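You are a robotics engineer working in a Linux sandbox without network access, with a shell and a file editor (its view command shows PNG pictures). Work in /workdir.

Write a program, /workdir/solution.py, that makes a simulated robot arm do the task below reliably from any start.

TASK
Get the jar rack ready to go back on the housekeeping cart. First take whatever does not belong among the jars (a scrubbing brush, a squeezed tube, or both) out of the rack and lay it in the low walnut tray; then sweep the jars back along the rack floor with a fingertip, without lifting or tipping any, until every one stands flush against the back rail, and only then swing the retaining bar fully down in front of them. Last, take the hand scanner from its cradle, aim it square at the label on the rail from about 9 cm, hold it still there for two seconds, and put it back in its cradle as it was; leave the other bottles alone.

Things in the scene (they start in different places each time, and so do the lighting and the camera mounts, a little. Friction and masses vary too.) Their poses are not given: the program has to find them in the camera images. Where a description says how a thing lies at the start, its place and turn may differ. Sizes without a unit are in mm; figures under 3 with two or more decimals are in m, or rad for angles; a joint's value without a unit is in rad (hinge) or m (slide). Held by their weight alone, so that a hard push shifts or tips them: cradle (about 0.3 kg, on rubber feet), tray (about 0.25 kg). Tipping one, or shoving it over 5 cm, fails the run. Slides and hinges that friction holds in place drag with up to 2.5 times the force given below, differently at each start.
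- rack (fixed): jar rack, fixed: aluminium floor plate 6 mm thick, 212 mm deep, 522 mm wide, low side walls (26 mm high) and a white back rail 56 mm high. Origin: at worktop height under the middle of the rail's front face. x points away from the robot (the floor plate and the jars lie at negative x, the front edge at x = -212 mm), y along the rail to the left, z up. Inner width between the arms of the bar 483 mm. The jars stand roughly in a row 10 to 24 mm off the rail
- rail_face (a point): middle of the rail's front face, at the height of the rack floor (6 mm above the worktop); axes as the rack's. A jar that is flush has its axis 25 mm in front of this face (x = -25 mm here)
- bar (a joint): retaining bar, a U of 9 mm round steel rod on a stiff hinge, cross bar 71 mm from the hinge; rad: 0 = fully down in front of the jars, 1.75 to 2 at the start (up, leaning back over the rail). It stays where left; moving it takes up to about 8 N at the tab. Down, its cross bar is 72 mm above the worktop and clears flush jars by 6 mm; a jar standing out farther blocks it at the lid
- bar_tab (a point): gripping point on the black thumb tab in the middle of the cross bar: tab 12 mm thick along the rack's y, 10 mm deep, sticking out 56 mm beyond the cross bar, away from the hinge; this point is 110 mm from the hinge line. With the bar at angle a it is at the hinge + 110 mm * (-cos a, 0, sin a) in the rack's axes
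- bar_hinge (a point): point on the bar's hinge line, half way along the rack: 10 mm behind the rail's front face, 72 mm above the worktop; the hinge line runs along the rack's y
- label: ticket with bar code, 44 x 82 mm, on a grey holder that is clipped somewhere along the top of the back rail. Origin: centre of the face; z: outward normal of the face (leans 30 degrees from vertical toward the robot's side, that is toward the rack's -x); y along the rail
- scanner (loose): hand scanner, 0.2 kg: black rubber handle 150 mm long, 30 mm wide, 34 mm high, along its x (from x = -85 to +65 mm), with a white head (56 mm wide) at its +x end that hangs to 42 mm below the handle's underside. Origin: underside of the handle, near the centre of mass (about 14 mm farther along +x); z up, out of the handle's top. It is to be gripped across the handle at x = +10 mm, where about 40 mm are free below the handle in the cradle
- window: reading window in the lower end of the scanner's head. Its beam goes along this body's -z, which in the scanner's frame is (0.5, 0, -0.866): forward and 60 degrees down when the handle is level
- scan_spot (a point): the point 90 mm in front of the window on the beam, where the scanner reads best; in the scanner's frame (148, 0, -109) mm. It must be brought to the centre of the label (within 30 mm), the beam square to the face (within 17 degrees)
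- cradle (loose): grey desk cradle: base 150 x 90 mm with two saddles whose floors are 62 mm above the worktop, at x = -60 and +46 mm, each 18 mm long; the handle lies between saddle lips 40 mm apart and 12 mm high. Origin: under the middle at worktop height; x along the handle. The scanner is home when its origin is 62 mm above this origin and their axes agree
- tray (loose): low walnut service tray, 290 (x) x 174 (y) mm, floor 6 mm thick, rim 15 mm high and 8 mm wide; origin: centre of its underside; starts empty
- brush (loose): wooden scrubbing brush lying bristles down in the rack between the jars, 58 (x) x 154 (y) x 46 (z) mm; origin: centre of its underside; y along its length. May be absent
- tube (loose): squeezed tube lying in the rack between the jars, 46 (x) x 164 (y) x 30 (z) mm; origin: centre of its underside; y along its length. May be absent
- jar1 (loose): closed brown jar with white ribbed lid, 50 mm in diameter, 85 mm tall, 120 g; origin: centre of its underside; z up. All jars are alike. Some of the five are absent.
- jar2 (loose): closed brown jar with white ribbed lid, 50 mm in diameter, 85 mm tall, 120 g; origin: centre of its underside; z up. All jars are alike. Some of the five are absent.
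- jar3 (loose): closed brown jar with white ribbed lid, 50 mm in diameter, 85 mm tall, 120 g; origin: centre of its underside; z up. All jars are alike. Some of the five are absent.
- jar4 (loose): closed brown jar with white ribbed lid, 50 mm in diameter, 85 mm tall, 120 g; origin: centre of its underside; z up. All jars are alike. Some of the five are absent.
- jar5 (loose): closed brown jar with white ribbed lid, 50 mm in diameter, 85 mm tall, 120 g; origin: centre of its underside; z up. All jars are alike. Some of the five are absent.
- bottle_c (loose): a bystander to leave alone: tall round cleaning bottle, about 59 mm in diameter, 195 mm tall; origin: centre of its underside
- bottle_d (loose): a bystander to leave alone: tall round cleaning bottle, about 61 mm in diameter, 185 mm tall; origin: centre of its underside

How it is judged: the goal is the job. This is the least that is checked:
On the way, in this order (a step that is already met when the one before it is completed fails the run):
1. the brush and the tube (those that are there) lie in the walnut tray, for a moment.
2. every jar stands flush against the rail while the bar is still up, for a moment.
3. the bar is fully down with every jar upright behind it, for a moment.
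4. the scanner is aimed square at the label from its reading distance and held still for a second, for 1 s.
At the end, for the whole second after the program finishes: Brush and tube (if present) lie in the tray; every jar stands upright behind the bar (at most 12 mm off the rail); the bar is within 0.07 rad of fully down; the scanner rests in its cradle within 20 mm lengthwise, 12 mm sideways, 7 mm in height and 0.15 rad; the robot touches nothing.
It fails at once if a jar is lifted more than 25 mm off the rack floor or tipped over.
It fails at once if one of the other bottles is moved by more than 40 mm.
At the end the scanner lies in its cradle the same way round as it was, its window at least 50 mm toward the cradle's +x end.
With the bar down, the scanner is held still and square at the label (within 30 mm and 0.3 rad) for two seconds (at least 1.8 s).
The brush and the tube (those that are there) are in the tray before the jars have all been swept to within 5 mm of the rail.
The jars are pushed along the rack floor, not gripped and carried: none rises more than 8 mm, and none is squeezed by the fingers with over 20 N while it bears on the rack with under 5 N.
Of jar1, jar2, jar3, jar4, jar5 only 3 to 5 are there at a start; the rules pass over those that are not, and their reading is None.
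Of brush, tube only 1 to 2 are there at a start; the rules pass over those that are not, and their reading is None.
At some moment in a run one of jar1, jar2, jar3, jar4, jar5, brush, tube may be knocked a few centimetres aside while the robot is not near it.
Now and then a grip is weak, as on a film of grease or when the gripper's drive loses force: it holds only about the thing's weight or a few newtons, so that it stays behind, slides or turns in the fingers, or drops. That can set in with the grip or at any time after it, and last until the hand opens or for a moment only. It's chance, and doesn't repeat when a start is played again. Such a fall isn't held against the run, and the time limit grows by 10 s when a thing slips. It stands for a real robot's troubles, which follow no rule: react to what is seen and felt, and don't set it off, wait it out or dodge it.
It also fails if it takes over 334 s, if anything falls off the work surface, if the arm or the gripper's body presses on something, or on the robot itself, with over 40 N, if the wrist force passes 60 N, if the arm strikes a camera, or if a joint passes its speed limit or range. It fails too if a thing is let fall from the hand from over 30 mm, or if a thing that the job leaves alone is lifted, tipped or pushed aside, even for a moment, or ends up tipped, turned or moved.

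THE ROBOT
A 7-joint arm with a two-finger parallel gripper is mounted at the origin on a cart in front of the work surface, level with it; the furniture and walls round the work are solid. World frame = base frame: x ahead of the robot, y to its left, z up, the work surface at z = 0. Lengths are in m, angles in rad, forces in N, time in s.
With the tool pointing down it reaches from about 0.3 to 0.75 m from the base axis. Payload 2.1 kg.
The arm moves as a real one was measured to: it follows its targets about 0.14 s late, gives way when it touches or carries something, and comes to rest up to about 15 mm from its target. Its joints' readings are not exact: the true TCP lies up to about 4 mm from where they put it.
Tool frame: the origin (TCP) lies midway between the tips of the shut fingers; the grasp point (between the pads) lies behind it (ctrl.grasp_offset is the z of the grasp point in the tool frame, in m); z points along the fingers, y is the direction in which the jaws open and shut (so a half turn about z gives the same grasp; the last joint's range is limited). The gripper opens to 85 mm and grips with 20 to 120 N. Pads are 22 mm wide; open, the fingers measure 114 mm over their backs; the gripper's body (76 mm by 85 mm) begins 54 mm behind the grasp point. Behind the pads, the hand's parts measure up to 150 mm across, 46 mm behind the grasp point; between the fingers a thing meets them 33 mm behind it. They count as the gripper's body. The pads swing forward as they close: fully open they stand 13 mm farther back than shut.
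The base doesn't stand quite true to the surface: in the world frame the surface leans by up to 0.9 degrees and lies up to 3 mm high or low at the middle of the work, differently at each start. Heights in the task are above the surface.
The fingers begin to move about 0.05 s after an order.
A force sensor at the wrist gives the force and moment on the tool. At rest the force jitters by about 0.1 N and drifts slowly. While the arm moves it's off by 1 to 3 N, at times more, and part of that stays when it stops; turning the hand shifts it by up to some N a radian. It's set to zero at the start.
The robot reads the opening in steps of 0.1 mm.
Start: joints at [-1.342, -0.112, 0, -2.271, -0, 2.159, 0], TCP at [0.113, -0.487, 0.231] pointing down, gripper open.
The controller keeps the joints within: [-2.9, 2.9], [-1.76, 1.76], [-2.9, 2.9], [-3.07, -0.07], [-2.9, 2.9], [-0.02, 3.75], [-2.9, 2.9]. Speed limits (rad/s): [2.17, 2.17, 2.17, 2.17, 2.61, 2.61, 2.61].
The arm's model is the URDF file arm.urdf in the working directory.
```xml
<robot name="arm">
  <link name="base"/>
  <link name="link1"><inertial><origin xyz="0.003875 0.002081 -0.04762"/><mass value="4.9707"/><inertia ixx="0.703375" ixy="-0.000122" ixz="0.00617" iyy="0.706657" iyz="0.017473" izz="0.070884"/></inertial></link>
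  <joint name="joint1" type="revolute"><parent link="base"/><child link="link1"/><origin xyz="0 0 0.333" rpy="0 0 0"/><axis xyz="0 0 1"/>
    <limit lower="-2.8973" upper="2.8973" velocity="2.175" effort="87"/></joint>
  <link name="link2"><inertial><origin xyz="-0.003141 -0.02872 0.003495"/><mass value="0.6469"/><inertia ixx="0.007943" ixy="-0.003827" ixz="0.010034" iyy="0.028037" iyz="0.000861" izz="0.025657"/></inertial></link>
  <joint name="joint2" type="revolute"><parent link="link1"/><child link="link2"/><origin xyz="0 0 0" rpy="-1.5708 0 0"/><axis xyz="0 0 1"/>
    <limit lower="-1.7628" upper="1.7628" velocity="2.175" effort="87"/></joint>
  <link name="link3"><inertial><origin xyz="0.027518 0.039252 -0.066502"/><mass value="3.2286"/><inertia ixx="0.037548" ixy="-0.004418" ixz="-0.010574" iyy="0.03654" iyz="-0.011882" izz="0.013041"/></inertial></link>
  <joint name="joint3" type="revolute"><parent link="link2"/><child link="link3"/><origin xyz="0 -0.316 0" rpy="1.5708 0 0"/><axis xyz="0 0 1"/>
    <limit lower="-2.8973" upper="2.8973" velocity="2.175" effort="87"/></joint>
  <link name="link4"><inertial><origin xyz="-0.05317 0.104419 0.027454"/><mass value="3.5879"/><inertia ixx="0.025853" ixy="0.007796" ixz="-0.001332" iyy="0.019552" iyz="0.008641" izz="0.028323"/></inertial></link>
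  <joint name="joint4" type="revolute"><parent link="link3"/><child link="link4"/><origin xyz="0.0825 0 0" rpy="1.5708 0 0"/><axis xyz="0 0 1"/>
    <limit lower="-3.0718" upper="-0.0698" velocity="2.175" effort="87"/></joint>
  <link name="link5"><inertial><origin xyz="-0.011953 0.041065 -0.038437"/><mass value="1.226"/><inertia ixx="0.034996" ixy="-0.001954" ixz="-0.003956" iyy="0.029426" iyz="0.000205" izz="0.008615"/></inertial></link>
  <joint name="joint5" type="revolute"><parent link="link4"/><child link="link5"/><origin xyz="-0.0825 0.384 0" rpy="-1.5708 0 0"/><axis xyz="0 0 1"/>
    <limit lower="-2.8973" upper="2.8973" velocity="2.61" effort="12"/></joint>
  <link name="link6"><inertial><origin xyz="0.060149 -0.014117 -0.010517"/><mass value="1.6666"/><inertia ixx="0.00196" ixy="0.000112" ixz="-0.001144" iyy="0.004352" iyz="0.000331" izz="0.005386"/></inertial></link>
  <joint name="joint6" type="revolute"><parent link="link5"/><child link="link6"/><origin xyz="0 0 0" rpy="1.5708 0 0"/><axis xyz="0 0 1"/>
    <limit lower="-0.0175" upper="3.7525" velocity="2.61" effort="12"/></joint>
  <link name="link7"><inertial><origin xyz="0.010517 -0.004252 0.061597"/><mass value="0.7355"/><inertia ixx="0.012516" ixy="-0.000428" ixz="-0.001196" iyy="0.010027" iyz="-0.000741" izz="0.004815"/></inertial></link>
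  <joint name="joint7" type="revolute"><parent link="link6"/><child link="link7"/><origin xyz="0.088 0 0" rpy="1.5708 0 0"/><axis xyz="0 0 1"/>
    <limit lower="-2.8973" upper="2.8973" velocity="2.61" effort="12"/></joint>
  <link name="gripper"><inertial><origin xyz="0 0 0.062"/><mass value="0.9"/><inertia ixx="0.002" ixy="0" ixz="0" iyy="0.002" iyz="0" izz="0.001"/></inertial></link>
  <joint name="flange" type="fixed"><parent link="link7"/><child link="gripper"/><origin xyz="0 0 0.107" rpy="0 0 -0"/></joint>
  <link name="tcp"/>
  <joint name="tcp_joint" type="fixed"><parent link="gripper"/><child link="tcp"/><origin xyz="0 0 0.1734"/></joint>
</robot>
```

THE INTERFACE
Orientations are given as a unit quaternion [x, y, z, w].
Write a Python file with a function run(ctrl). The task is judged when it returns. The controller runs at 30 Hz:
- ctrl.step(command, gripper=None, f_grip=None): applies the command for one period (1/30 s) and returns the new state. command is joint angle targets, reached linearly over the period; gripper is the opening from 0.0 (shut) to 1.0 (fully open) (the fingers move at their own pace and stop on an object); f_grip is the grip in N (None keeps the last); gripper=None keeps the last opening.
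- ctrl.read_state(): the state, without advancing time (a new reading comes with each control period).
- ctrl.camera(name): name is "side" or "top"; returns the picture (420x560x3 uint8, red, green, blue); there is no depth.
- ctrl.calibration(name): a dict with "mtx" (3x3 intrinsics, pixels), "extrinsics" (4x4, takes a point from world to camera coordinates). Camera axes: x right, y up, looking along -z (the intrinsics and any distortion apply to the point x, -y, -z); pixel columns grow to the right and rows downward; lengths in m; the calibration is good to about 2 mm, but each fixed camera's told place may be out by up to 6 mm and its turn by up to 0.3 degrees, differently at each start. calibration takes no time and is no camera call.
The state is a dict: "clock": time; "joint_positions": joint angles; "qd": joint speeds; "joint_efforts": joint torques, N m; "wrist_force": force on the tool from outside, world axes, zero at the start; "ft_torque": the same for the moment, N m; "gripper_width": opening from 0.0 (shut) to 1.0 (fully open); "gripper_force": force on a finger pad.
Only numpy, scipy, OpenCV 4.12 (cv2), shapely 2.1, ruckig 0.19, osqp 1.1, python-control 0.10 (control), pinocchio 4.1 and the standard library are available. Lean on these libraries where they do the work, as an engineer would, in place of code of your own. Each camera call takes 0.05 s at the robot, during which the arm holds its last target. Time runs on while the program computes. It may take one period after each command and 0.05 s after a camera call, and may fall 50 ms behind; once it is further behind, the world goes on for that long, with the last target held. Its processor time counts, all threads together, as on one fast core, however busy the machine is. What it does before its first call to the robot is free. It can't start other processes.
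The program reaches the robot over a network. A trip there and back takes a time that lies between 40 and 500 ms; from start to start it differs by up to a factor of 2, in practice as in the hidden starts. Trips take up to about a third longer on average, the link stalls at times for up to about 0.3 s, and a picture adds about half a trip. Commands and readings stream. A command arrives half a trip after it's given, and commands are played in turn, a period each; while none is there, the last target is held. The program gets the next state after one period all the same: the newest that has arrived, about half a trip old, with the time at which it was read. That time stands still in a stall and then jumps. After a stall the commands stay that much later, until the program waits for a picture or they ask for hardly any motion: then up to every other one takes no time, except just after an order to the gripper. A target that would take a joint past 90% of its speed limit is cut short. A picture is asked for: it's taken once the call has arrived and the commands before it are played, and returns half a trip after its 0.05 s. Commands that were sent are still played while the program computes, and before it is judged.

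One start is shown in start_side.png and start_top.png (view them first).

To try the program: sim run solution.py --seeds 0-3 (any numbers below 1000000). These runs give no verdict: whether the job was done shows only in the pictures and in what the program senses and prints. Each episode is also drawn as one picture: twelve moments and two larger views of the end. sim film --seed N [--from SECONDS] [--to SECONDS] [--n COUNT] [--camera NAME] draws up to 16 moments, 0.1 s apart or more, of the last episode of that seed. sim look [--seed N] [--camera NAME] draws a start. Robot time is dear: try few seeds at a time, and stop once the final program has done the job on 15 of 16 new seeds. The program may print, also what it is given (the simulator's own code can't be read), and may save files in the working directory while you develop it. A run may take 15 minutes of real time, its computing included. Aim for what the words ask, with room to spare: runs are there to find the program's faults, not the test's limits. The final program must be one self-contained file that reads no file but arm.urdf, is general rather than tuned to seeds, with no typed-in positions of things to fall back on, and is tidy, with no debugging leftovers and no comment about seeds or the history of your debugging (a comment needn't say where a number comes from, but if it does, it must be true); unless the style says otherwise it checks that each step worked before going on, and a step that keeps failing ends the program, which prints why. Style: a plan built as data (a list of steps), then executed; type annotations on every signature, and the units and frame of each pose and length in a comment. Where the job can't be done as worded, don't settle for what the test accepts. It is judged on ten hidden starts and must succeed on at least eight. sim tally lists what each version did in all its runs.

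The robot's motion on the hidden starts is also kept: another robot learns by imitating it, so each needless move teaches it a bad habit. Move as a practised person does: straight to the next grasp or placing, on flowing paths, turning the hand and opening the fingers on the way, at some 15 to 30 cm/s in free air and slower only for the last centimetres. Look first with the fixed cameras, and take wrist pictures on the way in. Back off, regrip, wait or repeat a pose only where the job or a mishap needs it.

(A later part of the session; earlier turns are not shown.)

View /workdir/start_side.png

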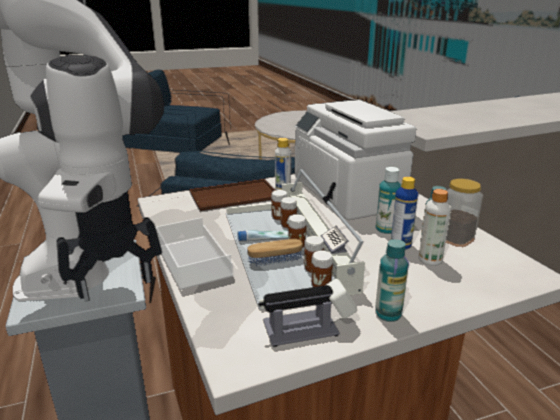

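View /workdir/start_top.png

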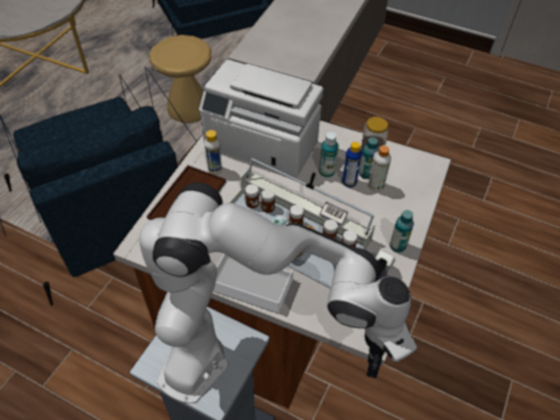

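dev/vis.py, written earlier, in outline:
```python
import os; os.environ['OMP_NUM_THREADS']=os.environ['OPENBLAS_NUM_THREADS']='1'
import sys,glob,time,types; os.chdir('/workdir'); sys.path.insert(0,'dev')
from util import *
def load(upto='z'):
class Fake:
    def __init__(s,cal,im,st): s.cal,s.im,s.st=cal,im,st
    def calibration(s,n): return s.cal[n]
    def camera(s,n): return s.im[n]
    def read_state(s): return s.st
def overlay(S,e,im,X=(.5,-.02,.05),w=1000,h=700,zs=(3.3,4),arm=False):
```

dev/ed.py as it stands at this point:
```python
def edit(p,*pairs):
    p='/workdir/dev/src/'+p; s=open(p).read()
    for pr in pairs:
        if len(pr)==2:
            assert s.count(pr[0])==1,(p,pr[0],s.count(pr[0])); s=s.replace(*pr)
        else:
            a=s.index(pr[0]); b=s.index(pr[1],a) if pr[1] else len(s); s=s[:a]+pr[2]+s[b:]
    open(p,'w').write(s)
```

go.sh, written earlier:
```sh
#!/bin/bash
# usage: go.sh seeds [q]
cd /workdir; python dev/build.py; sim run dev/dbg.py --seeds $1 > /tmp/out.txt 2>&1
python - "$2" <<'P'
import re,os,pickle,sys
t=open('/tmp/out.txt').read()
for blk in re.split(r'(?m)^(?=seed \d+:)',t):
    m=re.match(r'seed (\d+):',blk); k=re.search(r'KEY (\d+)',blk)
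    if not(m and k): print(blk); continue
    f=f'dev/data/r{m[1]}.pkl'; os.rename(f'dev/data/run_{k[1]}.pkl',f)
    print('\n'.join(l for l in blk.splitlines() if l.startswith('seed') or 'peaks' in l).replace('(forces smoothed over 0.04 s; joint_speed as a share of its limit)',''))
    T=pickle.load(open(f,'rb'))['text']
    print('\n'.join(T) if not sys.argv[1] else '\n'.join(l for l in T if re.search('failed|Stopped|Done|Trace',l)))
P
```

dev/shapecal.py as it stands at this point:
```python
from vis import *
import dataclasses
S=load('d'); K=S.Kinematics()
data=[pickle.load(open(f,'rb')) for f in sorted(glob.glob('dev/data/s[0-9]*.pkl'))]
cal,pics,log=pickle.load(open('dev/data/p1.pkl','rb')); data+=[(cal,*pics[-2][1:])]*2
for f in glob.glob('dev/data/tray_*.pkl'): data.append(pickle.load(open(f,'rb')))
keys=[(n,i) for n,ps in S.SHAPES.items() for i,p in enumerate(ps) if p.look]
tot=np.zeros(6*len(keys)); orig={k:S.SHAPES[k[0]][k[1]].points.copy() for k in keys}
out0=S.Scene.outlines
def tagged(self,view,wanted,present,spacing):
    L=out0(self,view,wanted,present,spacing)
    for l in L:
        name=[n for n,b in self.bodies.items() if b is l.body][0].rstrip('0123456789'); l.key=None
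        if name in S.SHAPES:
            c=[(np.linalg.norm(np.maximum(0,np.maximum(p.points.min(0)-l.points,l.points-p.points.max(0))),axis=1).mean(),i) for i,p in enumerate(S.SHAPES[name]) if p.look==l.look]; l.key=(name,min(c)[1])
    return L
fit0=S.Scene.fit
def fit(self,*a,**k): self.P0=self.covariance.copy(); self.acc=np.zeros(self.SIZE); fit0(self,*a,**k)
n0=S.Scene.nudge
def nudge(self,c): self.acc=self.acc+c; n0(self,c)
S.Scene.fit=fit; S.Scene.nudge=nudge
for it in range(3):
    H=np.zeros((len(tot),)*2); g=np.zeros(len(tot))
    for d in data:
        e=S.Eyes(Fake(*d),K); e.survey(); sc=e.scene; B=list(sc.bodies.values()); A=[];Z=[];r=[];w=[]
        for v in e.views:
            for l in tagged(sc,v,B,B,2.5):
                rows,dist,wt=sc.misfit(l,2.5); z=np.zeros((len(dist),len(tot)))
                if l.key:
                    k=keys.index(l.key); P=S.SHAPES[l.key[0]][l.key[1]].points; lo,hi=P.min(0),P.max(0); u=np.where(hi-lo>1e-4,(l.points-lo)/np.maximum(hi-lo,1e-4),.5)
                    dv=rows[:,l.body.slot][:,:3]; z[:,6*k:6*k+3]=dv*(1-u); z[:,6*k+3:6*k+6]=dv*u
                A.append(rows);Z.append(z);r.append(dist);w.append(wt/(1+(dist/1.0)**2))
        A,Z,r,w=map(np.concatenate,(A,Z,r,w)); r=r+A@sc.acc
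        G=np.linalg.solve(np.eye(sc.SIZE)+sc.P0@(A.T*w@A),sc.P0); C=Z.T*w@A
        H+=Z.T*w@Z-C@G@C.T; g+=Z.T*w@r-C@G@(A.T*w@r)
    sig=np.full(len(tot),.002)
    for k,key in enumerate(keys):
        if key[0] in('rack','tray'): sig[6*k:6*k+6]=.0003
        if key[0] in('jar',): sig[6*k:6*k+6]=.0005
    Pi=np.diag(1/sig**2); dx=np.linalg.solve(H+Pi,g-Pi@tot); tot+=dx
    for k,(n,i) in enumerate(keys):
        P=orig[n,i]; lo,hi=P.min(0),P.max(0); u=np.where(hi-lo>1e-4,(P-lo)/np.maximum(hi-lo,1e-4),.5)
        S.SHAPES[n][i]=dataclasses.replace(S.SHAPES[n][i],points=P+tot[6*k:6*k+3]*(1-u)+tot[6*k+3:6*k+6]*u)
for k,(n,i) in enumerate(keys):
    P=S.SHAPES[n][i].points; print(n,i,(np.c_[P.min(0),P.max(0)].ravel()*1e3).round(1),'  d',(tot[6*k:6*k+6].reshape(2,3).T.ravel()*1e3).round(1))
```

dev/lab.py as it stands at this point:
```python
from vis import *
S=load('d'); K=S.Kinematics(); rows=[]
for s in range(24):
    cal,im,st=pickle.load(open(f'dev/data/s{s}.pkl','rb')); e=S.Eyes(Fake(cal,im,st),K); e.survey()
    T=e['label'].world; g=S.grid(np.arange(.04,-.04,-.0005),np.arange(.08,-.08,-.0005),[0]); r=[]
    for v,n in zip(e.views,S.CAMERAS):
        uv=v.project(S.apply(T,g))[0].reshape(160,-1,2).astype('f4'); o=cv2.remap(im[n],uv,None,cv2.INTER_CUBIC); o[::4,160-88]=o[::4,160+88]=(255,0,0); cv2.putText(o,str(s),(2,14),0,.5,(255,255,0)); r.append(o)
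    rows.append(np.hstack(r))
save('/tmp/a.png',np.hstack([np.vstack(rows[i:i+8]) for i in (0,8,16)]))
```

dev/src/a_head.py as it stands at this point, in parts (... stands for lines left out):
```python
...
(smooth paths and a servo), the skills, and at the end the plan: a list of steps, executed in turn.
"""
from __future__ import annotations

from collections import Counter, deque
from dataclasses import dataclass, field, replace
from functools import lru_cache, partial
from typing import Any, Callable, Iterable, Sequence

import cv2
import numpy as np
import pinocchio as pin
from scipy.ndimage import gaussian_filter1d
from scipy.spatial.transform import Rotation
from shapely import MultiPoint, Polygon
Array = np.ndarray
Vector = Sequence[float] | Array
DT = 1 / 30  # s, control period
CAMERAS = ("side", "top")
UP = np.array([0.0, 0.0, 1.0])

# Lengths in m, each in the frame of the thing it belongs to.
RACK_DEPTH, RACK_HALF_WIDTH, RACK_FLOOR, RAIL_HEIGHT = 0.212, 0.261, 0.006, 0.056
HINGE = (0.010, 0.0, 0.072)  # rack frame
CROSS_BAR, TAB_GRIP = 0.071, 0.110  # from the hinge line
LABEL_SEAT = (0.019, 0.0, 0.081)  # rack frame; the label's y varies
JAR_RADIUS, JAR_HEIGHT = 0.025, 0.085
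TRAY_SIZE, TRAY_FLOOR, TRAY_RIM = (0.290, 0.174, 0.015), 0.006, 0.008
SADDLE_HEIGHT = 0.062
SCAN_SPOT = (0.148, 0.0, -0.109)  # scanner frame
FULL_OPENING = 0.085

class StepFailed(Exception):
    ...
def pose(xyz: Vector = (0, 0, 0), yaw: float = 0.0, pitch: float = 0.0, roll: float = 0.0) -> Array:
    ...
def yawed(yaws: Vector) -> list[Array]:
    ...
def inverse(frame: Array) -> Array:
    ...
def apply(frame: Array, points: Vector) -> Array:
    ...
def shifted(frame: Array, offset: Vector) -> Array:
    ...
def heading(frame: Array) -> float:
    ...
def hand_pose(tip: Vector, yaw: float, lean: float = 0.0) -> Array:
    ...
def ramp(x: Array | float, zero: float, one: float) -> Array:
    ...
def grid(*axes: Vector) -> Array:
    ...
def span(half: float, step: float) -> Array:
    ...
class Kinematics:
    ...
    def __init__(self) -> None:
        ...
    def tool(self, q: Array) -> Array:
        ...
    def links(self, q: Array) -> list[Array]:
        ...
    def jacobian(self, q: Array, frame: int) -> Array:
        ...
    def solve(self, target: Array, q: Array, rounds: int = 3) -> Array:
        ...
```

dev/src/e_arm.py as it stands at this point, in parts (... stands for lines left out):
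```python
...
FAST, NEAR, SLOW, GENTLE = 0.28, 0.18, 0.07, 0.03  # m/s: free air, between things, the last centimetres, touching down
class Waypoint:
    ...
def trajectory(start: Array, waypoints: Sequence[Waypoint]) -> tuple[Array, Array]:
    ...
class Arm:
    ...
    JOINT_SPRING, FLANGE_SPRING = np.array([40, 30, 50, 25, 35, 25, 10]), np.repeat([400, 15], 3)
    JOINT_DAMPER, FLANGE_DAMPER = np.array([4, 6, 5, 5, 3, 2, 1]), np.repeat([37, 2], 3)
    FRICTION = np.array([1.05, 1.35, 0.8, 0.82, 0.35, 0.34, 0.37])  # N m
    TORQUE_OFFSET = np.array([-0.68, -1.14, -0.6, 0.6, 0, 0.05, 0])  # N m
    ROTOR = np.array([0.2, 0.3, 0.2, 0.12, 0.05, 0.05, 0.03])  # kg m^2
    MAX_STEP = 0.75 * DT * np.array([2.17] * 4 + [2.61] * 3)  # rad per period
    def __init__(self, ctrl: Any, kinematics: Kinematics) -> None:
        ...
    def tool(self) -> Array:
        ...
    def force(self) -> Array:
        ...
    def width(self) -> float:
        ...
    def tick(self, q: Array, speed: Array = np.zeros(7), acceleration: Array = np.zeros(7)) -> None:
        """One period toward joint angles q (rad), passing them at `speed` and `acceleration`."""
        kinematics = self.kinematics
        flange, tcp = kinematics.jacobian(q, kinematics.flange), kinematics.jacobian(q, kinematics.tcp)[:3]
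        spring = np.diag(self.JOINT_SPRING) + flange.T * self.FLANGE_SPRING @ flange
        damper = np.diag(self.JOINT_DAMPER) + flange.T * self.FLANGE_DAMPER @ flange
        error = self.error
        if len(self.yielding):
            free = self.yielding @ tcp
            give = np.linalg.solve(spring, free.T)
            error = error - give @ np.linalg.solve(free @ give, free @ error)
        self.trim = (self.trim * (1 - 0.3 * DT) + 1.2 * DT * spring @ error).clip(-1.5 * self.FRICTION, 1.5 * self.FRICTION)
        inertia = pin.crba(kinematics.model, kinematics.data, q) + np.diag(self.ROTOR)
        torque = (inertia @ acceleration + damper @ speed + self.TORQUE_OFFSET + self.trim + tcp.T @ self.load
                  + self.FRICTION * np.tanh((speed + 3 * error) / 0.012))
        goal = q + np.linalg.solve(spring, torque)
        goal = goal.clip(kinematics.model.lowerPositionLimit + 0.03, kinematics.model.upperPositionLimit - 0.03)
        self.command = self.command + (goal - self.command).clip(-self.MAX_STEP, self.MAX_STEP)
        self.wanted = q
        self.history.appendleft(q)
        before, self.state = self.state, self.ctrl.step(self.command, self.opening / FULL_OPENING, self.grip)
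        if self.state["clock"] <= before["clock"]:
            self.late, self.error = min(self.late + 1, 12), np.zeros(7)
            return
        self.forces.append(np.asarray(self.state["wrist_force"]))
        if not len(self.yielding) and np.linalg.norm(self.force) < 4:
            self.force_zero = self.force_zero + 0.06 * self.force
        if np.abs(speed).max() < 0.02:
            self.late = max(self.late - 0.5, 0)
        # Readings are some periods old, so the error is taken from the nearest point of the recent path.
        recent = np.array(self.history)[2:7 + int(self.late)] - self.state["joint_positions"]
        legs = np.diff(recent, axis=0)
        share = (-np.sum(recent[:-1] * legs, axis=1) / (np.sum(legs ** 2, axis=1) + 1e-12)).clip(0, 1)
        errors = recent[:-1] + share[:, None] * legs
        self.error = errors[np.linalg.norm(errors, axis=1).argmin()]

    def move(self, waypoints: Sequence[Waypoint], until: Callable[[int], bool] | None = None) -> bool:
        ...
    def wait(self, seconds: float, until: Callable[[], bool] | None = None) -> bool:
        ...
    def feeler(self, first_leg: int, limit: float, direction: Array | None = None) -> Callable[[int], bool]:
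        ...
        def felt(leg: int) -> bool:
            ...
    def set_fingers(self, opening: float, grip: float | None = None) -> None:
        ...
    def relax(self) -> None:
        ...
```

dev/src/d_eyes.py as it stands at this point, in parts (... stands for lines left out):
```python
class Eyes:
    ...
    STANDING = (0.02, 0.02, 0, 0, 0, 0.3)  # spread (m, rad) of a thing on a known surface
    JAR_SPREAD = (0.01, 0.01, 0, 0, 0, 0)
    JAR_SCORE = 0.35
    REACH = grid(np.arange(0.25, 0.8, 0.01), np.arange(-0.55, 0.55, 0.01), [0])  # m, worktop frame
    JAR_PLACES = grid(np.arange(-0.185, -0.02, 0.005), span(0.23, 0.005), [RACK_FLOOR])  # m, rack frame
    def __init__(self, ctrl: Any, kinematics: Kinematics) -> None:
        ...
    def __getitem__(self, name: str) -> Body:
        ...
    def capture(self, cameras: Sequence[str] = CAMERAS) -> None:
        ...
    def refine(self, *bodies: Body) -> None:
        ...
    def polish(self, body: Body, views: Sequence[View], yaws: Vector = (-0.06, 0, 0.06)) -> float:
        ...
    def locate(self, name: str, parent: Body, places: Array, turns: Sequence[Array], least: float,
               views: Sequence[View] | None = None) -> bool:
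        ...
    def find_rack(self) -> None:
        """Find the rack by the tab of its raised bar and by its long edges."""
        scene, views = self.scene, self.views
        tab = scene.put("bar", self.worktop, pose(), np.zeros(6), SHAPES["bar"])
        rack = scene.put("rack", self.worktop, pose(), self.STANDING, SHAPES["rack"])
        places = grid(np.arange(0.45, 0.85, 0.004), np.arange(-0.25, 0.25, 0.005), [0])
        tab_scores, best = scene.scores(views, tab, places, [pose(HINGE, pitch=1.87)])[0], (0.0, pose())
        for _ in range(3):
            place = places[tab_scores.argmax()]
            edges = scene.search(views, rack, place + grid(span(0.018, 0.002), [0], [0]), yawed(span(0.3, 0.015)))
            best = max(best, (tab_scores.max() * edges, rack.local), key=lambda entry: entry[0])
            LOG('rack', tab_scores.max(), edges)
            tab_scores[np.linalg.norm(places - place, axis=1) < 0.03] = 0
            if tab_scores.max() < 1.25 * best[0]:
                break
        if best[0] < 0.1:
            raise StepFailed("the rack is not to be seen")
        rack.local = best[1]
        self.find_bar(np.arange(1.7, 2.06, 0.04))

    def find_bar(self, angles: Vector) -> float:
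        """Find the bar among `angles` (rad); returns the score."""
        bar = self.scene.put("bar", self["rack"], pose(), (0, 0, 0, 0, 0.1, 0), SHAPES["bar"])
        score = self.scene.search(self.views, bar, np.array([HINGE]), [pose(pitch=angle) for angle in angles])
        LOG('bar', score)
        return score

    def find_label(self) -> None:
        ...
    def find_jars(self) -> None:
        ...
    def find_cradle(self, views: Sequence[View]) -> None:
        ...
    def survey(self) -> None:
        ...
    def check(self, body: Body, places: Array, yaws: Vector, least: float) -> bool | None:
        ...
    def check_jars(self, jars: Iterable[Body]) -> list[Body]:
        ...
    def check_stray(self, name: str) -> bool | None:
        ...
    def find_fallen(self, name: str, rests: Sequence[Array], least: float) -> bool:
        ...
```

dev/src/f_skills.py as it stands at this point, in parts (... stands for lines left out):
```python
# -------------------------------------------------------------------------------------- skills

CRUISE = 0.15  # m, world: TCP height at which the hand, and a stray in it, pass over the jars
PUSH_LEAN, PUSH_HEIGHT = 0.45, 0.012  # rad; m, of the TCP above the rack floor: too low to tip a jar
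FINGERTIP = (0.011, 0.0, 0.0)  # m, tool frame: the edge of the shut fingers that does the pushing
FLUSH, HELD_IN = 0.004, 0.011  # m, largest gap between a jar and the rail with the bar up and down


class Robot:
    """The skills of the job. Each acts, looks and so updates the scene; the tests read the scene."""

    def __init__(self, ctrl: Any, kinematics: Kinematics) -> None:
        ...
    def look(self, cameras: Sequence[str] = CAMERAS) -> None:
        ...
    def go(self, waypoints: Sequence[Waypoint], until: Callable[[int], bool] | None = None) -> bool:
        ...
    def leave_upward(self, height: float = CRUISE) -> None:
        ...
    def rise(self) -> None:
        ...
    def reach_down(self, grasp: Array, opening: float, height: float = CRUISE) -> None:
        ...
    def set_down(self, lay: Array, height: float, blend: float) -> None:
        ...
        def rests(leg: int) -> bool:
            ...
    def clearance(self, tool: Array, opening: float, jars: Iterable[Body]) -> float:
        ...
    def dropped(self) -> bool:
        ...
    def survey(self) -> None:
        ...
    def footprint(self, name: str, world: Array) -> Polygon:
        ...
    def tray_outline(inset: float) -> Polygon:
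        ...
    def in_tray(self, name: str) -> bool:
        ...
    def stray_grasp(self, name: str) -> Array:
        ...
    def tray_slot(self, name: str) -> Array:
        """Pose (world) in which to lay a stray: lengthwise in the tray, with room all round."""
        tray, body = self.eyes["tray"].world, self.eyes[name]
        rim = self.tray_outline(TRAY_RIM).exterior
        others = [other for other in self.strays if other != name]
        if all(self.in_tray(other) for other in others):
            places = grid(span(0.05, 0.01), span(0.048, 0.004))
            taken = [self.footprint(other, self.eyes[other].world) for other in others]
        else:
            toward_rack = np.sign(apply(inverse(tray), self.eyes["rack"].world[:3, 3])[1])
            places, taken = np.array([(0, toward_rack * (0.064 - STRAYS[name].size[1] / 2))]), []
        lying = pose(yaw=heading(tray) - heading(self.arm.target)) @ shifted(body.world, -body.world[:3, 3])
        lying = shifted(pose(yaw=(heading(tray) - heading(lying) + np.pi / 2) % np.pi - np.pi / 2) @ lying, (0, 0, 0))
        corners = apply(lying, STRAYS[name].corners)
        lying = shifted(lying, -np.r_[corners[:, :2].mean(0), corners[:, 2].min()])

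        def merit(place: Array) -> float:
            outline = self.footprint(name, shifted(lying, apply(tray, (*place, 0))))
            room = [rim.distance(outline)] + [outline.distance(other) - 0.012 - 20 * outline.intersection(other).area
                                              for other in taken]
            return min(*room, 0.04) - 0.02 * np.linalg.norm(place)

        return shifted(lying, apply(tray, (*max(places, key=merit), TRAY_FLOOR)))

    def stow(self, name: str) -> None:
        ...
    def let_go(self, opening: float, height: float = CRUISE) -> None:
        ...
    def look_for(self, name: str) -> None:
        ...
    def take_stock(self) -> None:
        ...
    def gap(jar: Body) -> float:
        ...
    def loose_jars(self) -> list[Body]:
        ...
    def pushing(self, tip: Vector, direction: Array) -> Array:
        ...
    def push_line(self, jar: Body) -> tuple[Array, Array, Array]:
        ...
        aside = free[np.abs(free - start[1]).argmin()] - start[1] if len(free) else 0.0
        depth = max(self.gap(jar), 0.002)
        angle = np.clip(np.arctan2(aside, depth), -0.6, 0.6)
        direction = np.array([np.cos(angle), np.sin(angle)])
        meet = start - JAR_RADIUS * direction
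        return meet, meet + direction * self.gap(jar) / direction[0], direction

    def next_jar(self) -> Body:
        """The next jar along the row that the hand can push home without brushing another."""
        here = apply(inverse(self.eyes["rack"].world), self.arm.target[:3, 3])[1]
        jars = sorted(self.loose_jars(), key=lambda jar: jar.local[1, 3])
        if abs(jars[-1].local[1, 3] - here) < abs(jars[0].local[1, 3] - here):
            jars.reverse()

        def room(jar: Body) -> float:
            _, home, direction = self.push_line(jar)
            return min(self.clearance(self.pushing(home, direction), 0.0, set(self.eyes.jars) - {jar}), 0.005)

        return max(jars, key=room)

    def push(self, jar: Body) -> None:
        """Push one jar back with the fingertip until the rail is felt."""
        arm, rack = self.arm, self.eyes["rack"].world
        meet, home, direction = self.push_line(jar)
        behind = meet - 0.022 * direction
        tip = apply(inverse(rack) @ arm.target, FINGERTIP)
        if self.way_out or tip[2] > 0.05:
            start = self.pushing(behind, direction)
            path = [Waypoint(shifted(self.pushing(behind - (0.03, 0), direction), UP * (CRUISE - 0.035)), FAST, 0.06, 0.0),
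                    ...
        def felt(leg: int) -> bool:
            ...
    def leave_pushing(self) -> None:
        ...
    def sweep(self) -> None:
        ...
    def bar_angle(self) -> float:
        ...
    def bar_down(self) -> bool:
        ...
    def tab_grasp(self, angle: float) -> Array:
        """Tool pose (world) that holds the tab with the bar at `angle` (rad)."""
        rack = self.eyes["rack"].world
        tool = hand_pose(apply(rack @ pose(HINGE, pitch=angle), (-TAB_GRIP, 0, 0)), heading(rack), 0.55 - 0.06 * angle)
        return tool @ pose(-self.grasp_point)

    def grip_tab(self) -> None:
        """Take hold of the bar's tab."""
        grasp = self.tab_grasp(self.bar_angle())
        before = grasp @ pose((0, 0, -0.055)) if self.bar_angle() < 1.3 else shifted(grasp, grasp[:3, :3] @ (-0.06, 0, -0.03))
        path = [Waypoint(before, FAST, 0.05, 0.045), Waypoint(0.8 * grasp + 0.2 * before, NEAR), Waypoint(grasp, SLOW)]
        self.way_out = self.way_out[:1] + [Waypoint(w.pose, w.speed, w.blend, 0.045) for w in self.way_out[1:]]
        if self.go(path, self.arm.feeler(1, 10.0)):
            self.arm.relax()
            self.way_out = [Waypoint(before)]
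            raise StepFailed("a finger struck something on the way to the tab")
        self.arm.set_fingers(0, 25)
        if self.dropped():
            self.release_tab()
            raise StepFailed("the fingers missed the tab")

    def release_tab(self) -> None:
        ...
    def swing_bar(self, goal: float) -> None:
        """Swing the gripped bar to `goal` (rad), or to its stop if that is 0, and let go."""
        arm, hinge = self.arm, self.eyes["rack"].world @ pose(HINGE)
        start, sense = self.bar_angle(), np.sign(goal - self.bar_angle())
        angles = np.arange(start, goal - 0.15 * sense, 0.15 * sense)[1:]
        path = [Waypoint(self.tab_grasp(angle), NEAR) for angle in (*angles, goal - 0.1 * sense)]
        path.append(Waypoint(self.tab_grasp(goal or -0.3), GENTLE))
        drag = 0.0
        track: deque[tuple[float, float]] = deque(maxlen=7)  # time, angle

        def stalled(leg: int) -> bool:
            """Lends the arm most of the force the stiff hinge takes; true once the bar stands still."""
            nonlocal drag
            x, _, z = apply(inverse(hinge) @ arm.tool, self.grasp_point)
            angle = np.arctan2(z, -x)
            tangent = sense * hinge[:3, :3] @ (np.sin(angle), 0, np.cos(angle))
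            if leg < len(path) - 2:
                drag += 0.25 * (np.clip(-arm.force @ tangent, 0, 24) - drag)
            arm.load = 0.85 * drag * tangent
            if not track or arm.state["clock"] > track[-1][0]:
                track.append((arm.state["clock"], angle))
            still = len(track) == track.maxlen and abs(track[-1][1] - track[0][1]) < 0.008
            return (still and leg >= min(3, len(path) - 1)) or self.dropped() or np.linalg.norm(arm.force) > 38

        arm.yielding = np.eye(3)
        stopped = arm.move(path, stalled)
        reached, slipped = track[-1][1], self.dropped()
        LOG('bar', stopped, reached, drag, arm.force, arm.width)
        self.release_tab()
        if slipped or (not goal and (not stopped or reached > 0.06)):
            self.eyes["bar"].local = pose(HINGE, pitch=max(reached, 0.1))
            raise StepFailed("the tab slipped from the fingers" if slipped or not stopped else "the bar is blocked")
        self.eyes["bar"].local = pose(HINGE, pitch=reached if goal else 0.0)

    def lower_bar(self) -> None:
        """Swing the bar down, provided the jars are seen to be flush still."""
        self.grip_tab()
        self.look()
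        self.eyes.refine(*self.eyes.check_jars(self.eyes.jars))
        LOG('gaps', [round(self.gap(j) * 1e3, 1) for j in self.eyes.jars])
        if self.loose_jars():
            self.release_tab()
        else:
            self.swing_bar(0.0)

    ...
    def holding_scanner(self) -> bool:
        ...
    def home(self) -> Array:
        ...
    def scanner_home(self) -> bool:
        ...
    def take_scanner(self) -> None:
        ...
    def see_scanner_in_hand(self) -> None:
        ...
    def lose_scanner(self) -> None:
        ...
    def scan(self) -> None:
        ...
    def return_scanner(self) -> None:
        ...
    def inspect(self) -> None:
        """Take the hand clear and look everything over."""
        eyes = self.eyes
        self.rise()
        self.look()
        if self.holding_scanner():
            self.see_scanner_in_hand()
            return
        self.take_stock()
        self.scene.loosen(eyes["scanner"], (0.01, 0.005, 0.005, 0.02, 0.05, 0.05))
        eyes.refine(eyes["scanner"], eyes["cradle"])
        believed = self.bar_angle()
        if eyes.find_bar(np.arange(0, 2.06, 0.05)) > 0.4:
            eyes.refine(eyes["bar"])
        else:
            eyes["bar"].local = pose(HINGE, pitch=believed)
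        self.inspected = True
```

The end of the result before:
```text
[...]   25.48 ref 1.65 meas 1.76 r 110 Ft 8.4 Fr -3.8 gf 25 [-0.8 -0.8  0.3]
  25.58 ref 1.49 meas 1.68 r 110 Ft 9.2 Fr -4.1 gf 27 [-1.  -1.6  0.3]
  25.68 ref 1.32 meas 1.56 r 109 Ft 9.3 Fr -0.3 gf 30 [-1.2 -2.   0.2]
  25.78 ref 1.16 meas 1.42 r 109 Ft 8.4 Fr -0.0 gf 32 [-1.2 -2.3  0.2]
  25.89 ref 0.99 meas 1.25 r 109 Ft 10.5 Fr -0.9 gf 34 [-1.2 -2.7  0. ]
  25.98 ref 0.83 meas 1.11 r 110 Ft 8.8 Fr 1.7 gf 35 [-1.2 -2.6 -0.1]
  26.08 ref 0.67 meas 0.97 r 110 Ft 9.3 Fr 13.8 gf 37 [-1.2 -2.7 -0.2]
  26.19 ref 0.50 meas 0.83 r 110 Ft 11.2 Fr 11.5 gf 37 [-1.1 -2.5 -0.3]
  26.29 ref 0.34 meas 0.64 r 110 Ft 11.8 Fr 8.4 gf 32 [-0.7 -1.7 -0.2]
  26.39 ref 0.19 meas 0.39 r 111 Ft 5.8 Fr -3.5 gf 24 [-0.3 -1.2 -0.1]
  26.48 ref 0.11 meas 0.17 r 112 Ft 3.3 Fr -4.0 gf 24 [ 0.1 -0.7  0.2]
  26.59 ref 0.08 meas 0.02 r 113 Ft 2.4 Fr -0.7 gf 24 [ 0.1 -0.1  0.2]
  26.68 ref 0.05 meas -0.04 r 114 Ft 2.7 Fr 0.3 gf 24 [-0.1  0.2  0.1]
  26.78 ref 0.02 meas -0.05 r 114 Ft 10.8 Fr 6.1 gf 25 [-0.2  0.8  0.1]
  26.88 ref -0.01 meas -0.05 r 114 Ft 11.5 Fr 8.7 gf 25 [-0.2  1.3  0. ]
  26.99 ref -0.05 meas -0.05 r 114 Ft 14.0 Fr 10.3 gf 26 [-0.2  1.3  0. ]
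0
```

```bash
cd /workdir/dev; cat > ov.py <<'E'
from vis import *
S=load('d'); K=S.Kinematics()
def scene_at(r,idx):
    k,nv,sc=r['scenes'][idx]; P=r['pics'][k-nv:k]; im={p[0]:p[1] for p in P}
    e=S.Eyes(Fake(r['cal'],im,P[-1][2]),K); e.capture(list(im))
    for n,(w,has,loc) in sc.items():
        base=n.rstrip('0123456789'); parts=e['hand'].parts if n=='hand' else S.SHAPES.get(base,()) if has else ()
        e.scene.put(n,None,w,np.zeros(6),parts)
    return e,im
if __name__=='__main__':
    rows=[]
    for a in sys.argv[1:]:
        s,idx,name,z=a.split(':'); r=pickle.load(open(f'dev/data/r{s}.pkl','rb')); e,im=scene_at(r,int(idx)); z=float(z)
        o=overlay(S,e,im,e[name].world[:3,3],900,450,(z,z*1.1)); rows.append(np.pad(o,((0,0),(0,1800-o.shape[1]),(0,0))))
    save('/tmp/a.png',np.vstack(rows))
E
python ov.py 10:-1:tray:7 0:-1:tray:7 19:-1:bar:6 10:-3:hand:5
```

View /tmp/a.png

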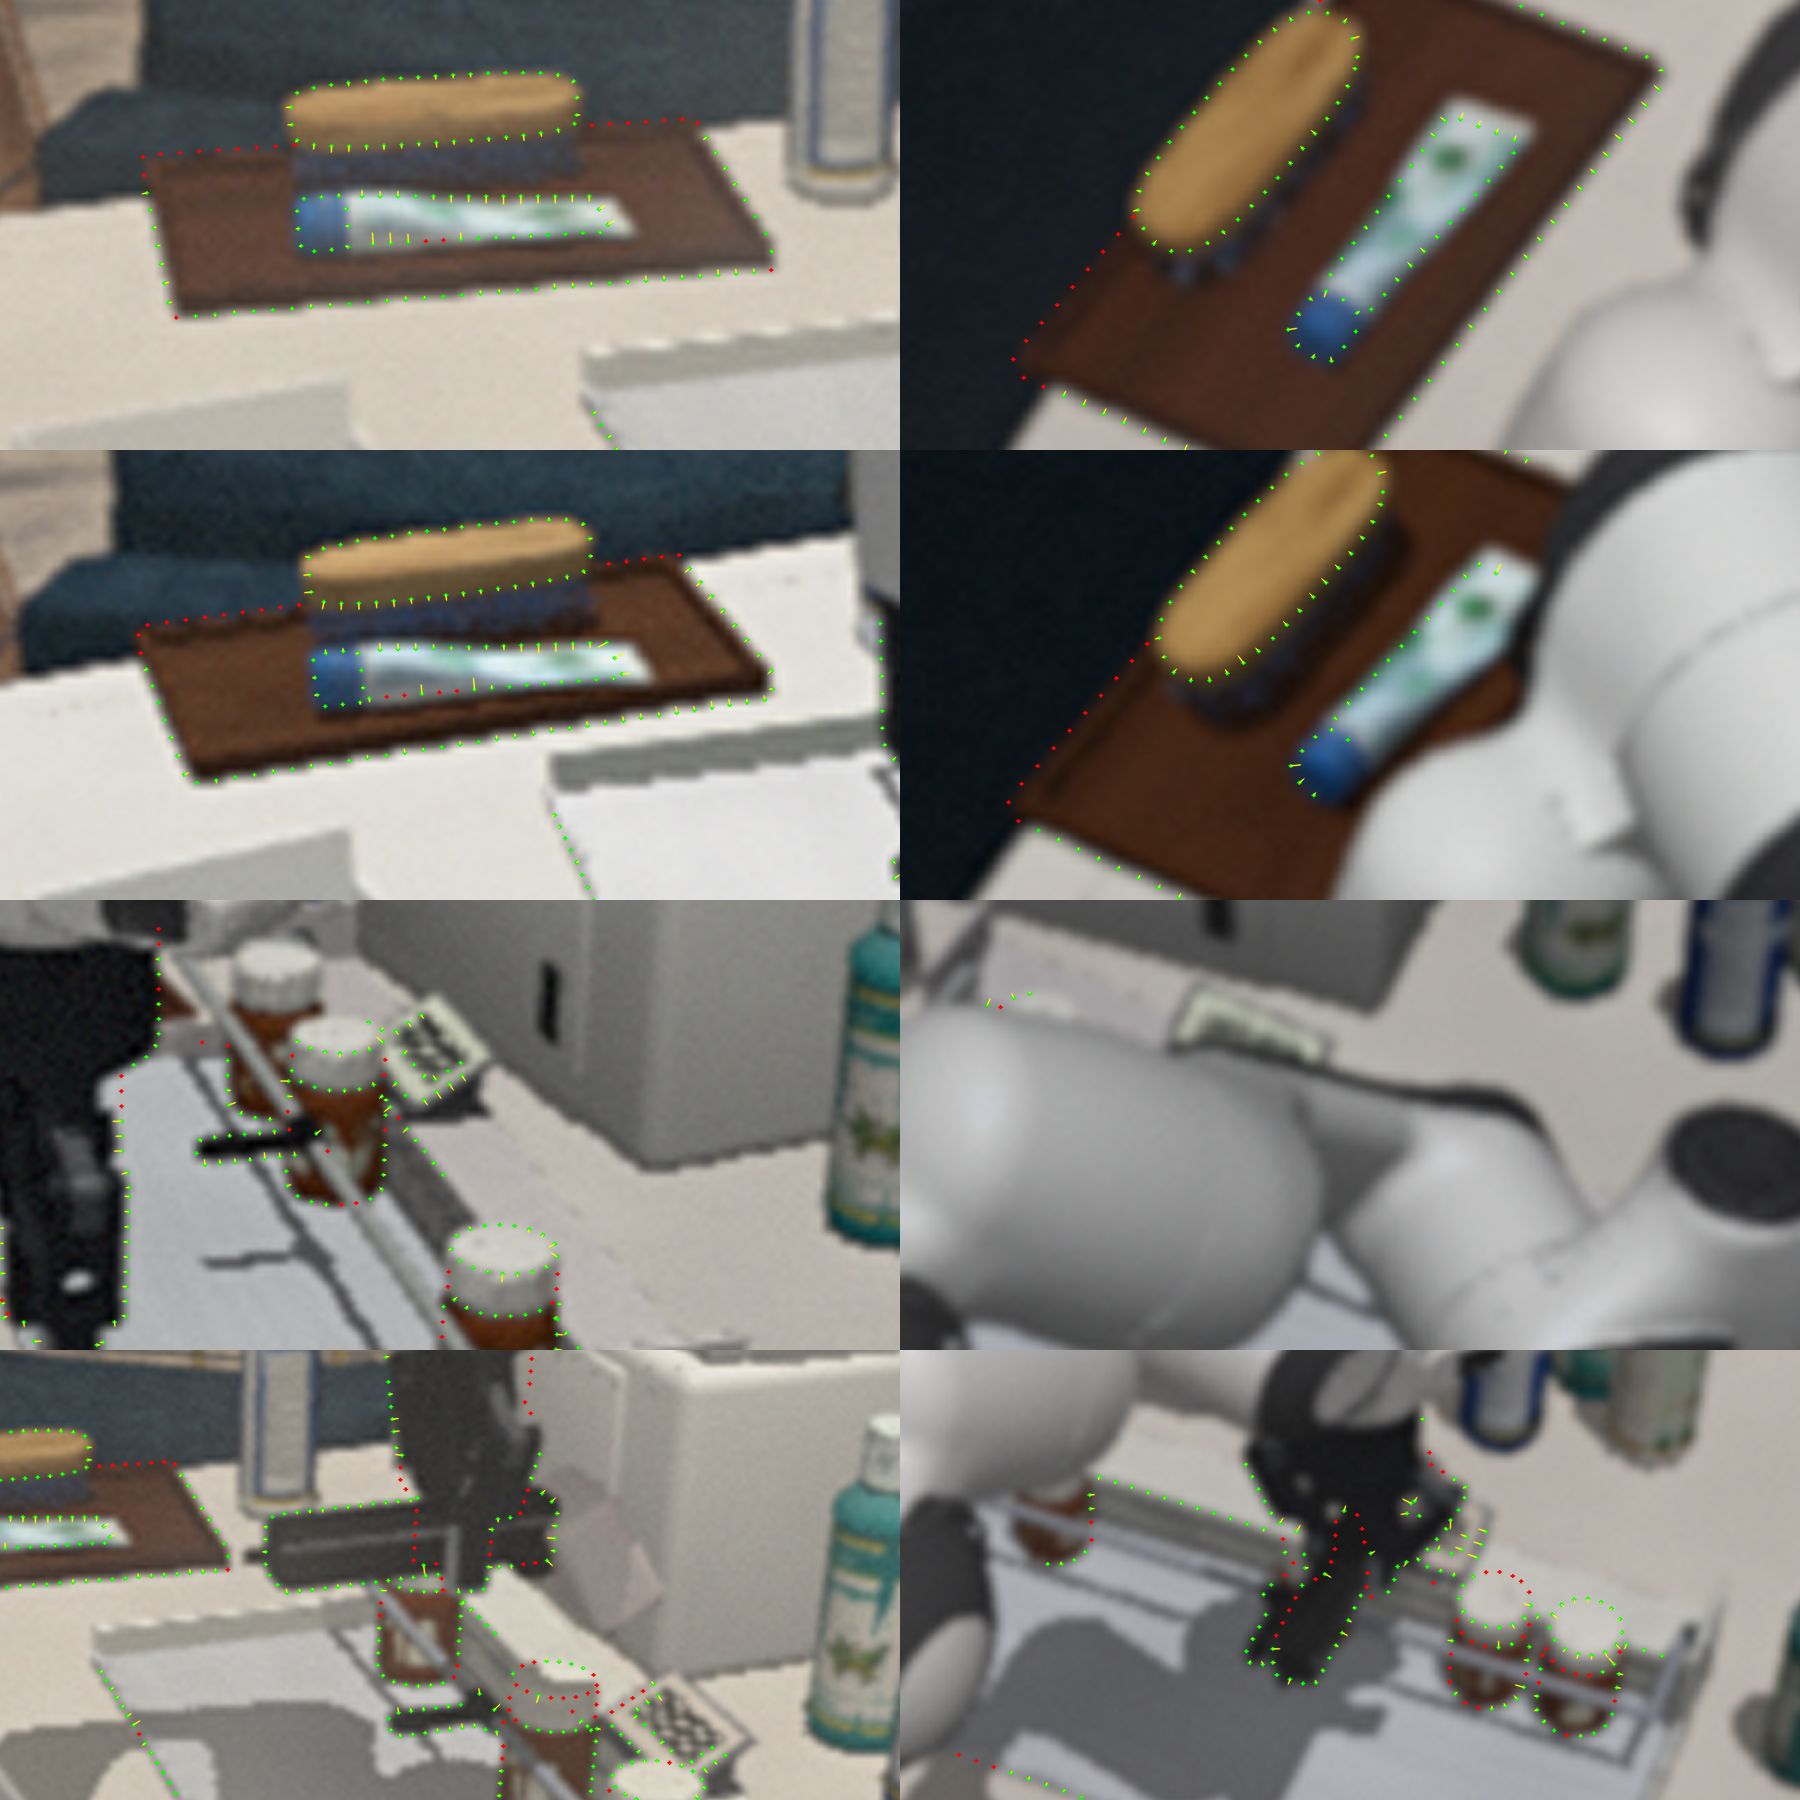

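```bash
cd /workdir/dev; python - <<'E'
from ed import edit
edit('a_head.py',("CROSS_BAR, TAB_GRIP = 0.071, 0.110  # from the hinge line\n",""),("from typing","from itertools import combinations, permutations\nfrom typing"))
edit('e_arm.py',('''        self.error = errors[np.linalg.norm(errors, axis=1).argmin()]
''','''        nearest = np.linalg.norm(errors, axis=1).argmin()
        self.error = errors[nearest]
        if nearest == len(errors) - 1 and np.abs(speed).max() > 0.1:
            self.late = min(self.late + 0.5, 12)
'''))
edit('d_eyes.py',("score = self.scene.search(self.views, bar,","score = self.scene.search(views, bar,"),("def find_bar(self, angles: Vector)","def find_bar(self, angles: Vector, views: Sequence[View])"),("np.arange(1.7, 2.06, 0.04))","np.arange(1.7, 2.06, 0.04), views)"))
edit('f_skills.py',
("FLUSH, HELD_IN =",'''# The tab has to turn between the pads as the bar swings, so only its end is pinched, by their tips.
TAB_PINCH, PAD_PINCH = (-0.115, 0.0, 0.0), (0.0, 0.0, -0.010)  # m, bar frame; m, tool frame
FLUSH, HELD_IN ='''),
("(-TAB_GRIP, 0, 0))","TAB_PINCH)"),("0.55 - 0.06 * angle)\n        return tool @ pose(-self.grasp_point)","0.58 - 0.09 * angle)\n        return tool @ pose(-np.array(PAD_PINCH))"),
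("span(0.048, 0.004)","span(0.04, 0.004)"),("- 0.012 - 20","- 0.008 - 20"),
("set_fingers(0, 25)","set_fingers(0, 22)"),
("    def next_jar(","    def push(",'''    def next_jar(self) -> Body:
        """The first jar in the shortest order in which the hand brushes none that is still to be pushed."""
        here = apply(inverse(self.eyes["rack"].world), self.arm.target[:3, 3])[1]
        jars, crowding = self.loose_jars(), Counter()
        for jar, other in permutations(jars, 2):
            if abs(jar.local[1, 3] - other.local[1, 3]) < 0.11:
                meet, home, direction = self.push_line(jar)
                room = min(self.clearance(self.pushing(tip, direction), 0.0, [other]) for tip in (meet, home))
                crowding[jar, other] = max(0.005 - room, 0)

        def cost(order: Sequence[Body]) -> float:
            travel = np.abs(np.diff([here, *(jar.local[1, 3] for jar in order), 0])).sum()
            return travel + 100 * sum(crowding[pair] for pair in combinations(order, 2))

        return min(permutations(jars), key=cost)[0]

'''),
("        angles = np.arange(start,","    def lower_bar",'''        end = goal + 0.1 * -sense
        angles = np.linspace(start, end, 2 + int(abs(end - start) / 0.15))[1:]
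        path = [Waypoint(self.tab_grasp(angle), 0.13 if abs(angle - end) > 0.1 else SLOW) for angle in angles]
        path.append(Waypoint(self.tab_grasp(goal or -0.35), GENTLE))
        drag = 0.0  # N
        track: deque[tuple[float, float]] = deque(maxlen=5)  # time, angle

        def still() -> bool:
            return len(track) == track.maxlen and abs(track[-1][1] - track[0][1]) < 0.008

        def held_up(leg: int) -> bool:
            """Lends the arm most of the force the stiff hinge takes; true once the bar will not budge."""
            nonlocal drag
            x, _, z = apply(inverse(hinge) @ arm.tool, PAD_PINCH)
            angle = np.arctan2(z, -x)
            tangent = sense * hinge[:3, :3] @ (np.sin(angle), 0, np.cos(angle))
            resistance = -arm.force @ tangent
            if leg < len(path) - 1 or resistance < drag:
                drag += 0.25 * (np.clip(resistance, 0, 22) - drag)
            arm.load = 0.8 * drag * tangent
            if not track or arm.state["clock"] > track[-1][0]:
                track.append((arm.state["clock"], angle))
            firm = resistance > (max(drag + 5, 12) if leg == len(path) - 1 else 28)
            return (firm and still()) or self.dropped() or np.linalg.norm(arm.force) > 38

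        arm.yielding = np.eye(3)
        arm.move(path, held_up)
        reached, slipped = track[-1][1], self.dropped() or (not goal and not still())
        LOG('bar', slipped, reached, drag, arm.force, arm.width)
        self.release_tab()
        if slipped or (not goal and reached > 0.06):
            self.eyes["bar"].local = pose(HINGE, pitch=max(reached, 0.1))
            raise StepFailed("the tab slipped from the fingers" if slipped else "the bar is blocked")
        self.eyes["bar"].local = pose(HINGE, pitch=reached if goal else 0.0)

'''),
("arm, hinge = self.arm, self.eyes[\"rack\"].world @ pose(HINGE)\n        start, sense = self.bar_angle(), np.sign(goal - self.bar_angle())","arm, hinge = self.arm, self.eyes[\"rack\"].world @ pose(HINGE)\n        start, sense = self.bar_angle(), np.sign(goal - self.bar_angle())"),
("goal + 0.1 * -sense","goal - 0.08 * sense"),
("np.arange(0, 2.06, 0.05))","np.arange(0, 2.06, 0.04), eyes.views[:1])"),
("FINGERTIP = (0.011, 0.0, 0.0)  # m, tool frame: the edge of the shut fingers that does the pushing","FINGERTIP = (0.008, 0.0, 0.0)  # m, tool frame: where the shut fingers bear on a jar"),
)
E
cat > st.py <<'E'
from vis import *
S=load('a'); K=S.Kinematics()
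for s in sys.argv[1:]:
    r=pickle.load(open(f'dev/data/r{s}.pkl','rb')); st=r['steps']; t=np.array([x[3]['clock'] for x in st])
    v=np.array([np.linalg.norm(K.jacobian(x[3]['joint_positions'],K.tcp)[:3]@x[3]['qd']) for x in st]); F=np.array([np.linalg.norm(x[3]['wrist_force']) for x in st])
    w=np.array([x[3]['gripper_width']*85 for x in st]); g=np.array([x[3]['gripper_force'] for x in st]); c=np.array([x[2] for x in st]); out=[]
    hold=(c==0)&(w>5)&(np.convolve(g>10,np.r_[np.zeros(12),np.ones(12)],'same')>0); idx=np.flatnonzero(hold)
    for seg in np.split(idx,np.flatnonzero(np.diff(idx)>8)+1):
        if len(seg)>3: seg=seg[2:]; out.append(f"[{t[seg[0]]:.0f}s w{w[seg].min():.0f}-{w[seg].max():.0f} g{g[seg].min():.0f}-{g[seg].max():.0f} F{F[seg].max():.0f} v{v[seg].max():.2f}]")
    sc=r['scenes'][-1][2]; q=np.array([x[3]['joint_positions'] for x in st])
    print(s,f'vmax {v.max():.2f}@{t[v.argmax()]:.0f} Fmax {F.max():.0f}@{t[F.argmax()]:.0f} q6 {q[:,5].max():.2f} q4 {q[:,3].min():.2f}',*out,*[f"{n}{(sc[n][2][:2,3]*1e3).round(0)}" for n in ('tube','brush') if sc[n][1]],(sc['scanner'][2][:3,3]*1e3).round(0))
E
cd ..; dev/go.sh 10,1,2,3,4,5 q; python dev/st.py 10 1 2 3 4 5; python - <<'E'
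import pickle,re
for s in (10,1,2,3,4,5):
    T=' | '.join(pickle.load(open(f'/workdir/dev/data/r{s}.pkl','rb'))['text'])
    print(s,[x.strip()[:60] for x in T.split('|') if re.match(r'\s*(push|bar [TF]|bar 0|gaps)',x.replace('np.float64',''))])
E
```

```text

seed 10: ran (53.8 s, 2.08 s of it while the program computed)
  peaks : {'wrist_N': 21.2, 'joint_speed': 0.45}
 16.2 s: failed: it slipped from the fingers
Done: rack cleared, jars flush, bar down, label scanned, scanner back in its cradle.
seed 1: ran (40.13 s, 1.94 s of it while the program computed)
  peaks : {'wrist_N': 19.75, 'joint_speed': 0.5}
Done: rack cleared, jars flush, bar down, label scanned, scanner back in its cradle.
seed 2: ran (41.01 s, 1.81 s of it while the program computed)
  peaks : {'wrist_N': 22.05, 'joint_speed': 0.53}
Done: rack cleared, jars flush, bar down, label scanned, scanner back in its cradle.
seed 3: stopped at 36.06 s: the arm or the gripper's body pressed on something with over 40 N (gripper body on scanner_c0) (36.06 s, 1.4 s of it while the program computed)
  peaks (forces smoothed over 0.04 s; joint_speed as a share of its limit): {'wrist_N': 20.01, 'joint_speed': 0.5}
  printed:
      0.0 s: find everything
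      0.0 s: lay the tube in the tray
      9.1 s: lay the brush in the tray
     16.6 s: sweep the jars to the rail
     26.1 s: swing the bar down
     32.1 s: take the scanner
     35.7 s: scan the label

seed 4: ran (47.27 s, 1.82 s of it while the program computed)
  peaks : {'wrist_N': 19.83, 'joint_speed': 0.45}
Done: rack cleared, jars flush, bar down, label scanned, scanner back in its cradle.
seed 5: ran (48.31 s, 1.72 s of it while the program computed)
  peaks : {'wrist_N': 20.05, 'joint_speed': 0.5}
seed 1 drawn, picture: /workdir/pics/film_37_1.png
seed 2 drawn, picture: /workdir/pics/film_37_2.png
seed 3 drawn, picture: /workdir/pics/film_37_3.png
seed 4 drawn, picture: /workdir/pics/film_37_4.png
seed 5 drawn, picture: /workdir/pics/film_37_5.png
seed 10 drawn, picture: /workdir/pics/film_37_10.png
Done: rack cleared, jars flush, bar down, label scanned, scanner back in its cradle.
10 vmax 0.33@16 Fmax 22@40 q6 3.52 q4 -2.68 [6s w34-34 g39-40 F6 v0.29] [15s w30-53 g0-42 F5 v0.27] [19s w52-52 g41-42 F6 v0.28] [37s w12-12 g21-33 F21 v0.20] [44s w29-29 g69-70 F8 v0.29] tube[  1. -35.] brush[-8. 41.] [ 3.  2. 62.]
1 vmax 0.28@27 Fmax 30@6 q6 3.57 q4 -2.81 [6s w52-52 g41-45 F23 v0.28] [23s w12-12 g23-32 F27 v0.20] [30s w29-29 g69-71 F14 v0.28] brush[0. 4.] [ 1.  0. 63.]
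2 vmax 0.29@31 Fmax 37@5 q6 3.59 q4 -2.82 [5s w51-51 g41-45 F22 v0.28] [23s w12-13 g21-39 F26 v0.20] [29s w29-29 g69-71 F19 v0.29] brush[0. 7.] [ 2.  0. 62.]
10 ['bar 0.738', 'bar 0.593', 'push 0.050 0.184 True 0.000 [-5.2607 -0.3358  4.7708]', 'push 0.007 -0.007 True -0.000 [-5.4166  0.3633  4.4446]', 'push 0.047 -0.188 True 0.001 [-5.7853  0.5944  4.9054]', 'push 0.017 -0.130 True 0.001 [-5.774  -0.0618  4.5284]', 'gaps [np.float64(0.4), np.float64(-1.2), np.float64(-1.0), n', 'bar False -0.040 1.861 [-14.5684   0.246   12.2576] 0.012', 'bar 0.302']
1 ['bar 0.611', 'push 0.046 0.216 True -0.002 [-5.0187 -0.6909  4.9658]', 'push 0.024 0.130 True -0.002 [-4.5666 -0.1127  3.7342]', 'push 0.066 -0.110 True -0.001 [-6.1361  0.5846  6.8295]', 'push 0.009 -0.046 True -0.002 [-5.8022  0.0787  5.0126]', 'gaps [np.float64(-0.6), np.float64(1.3), np.float64(-0.3), n', 'bar False -0.038 3.022 [-14.0317  -0.5646  12.6094] 0.012', 'bar 0.432']
2 ['bar 0.821', 'push 0.028 0.111 True -0.003 [-6.9597  0.061   6.6192]', 'push 0.012 0.003 True -0.002 [-4.806   0.1974  4.1694]', 'push 0.049 -0.189 True 0.001 [-5.1609  1.6486  3.7109]', 'push 0.005 -0.127 True -0.000 [-5.2152 -0.6686  2.345 ]', 'gaps [np.float64(-0.6), np.float64(-0.4), np.float64(0.6), n', 'bar False -0.029 2.745 [-14.3018   2.4234  12.4605] 0.012', 'bar 0.282']
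Traceback (most recent call last):
  File "/workdir/dev/st.py", line 4, in <module>
    r=pickle.load(open(f'dev/data/r{s}.pkl','rb')); st=r['steps']; t=np.array([x[3]['clock'] for x in st])
                  ~~~~^^^^^^^^^^^^^^^^^^^^^^^^^^^
FileNotFoundError: [Errno 2] No such file or directory: 'dev/data/r3.pkl'
Traceback (most recent call last):
  File "<stdin>", line 3, in <module>
FileNotFoundError: [Errno 2] No such file or directory: '/workdir/dev/data/r3.pkl'
```

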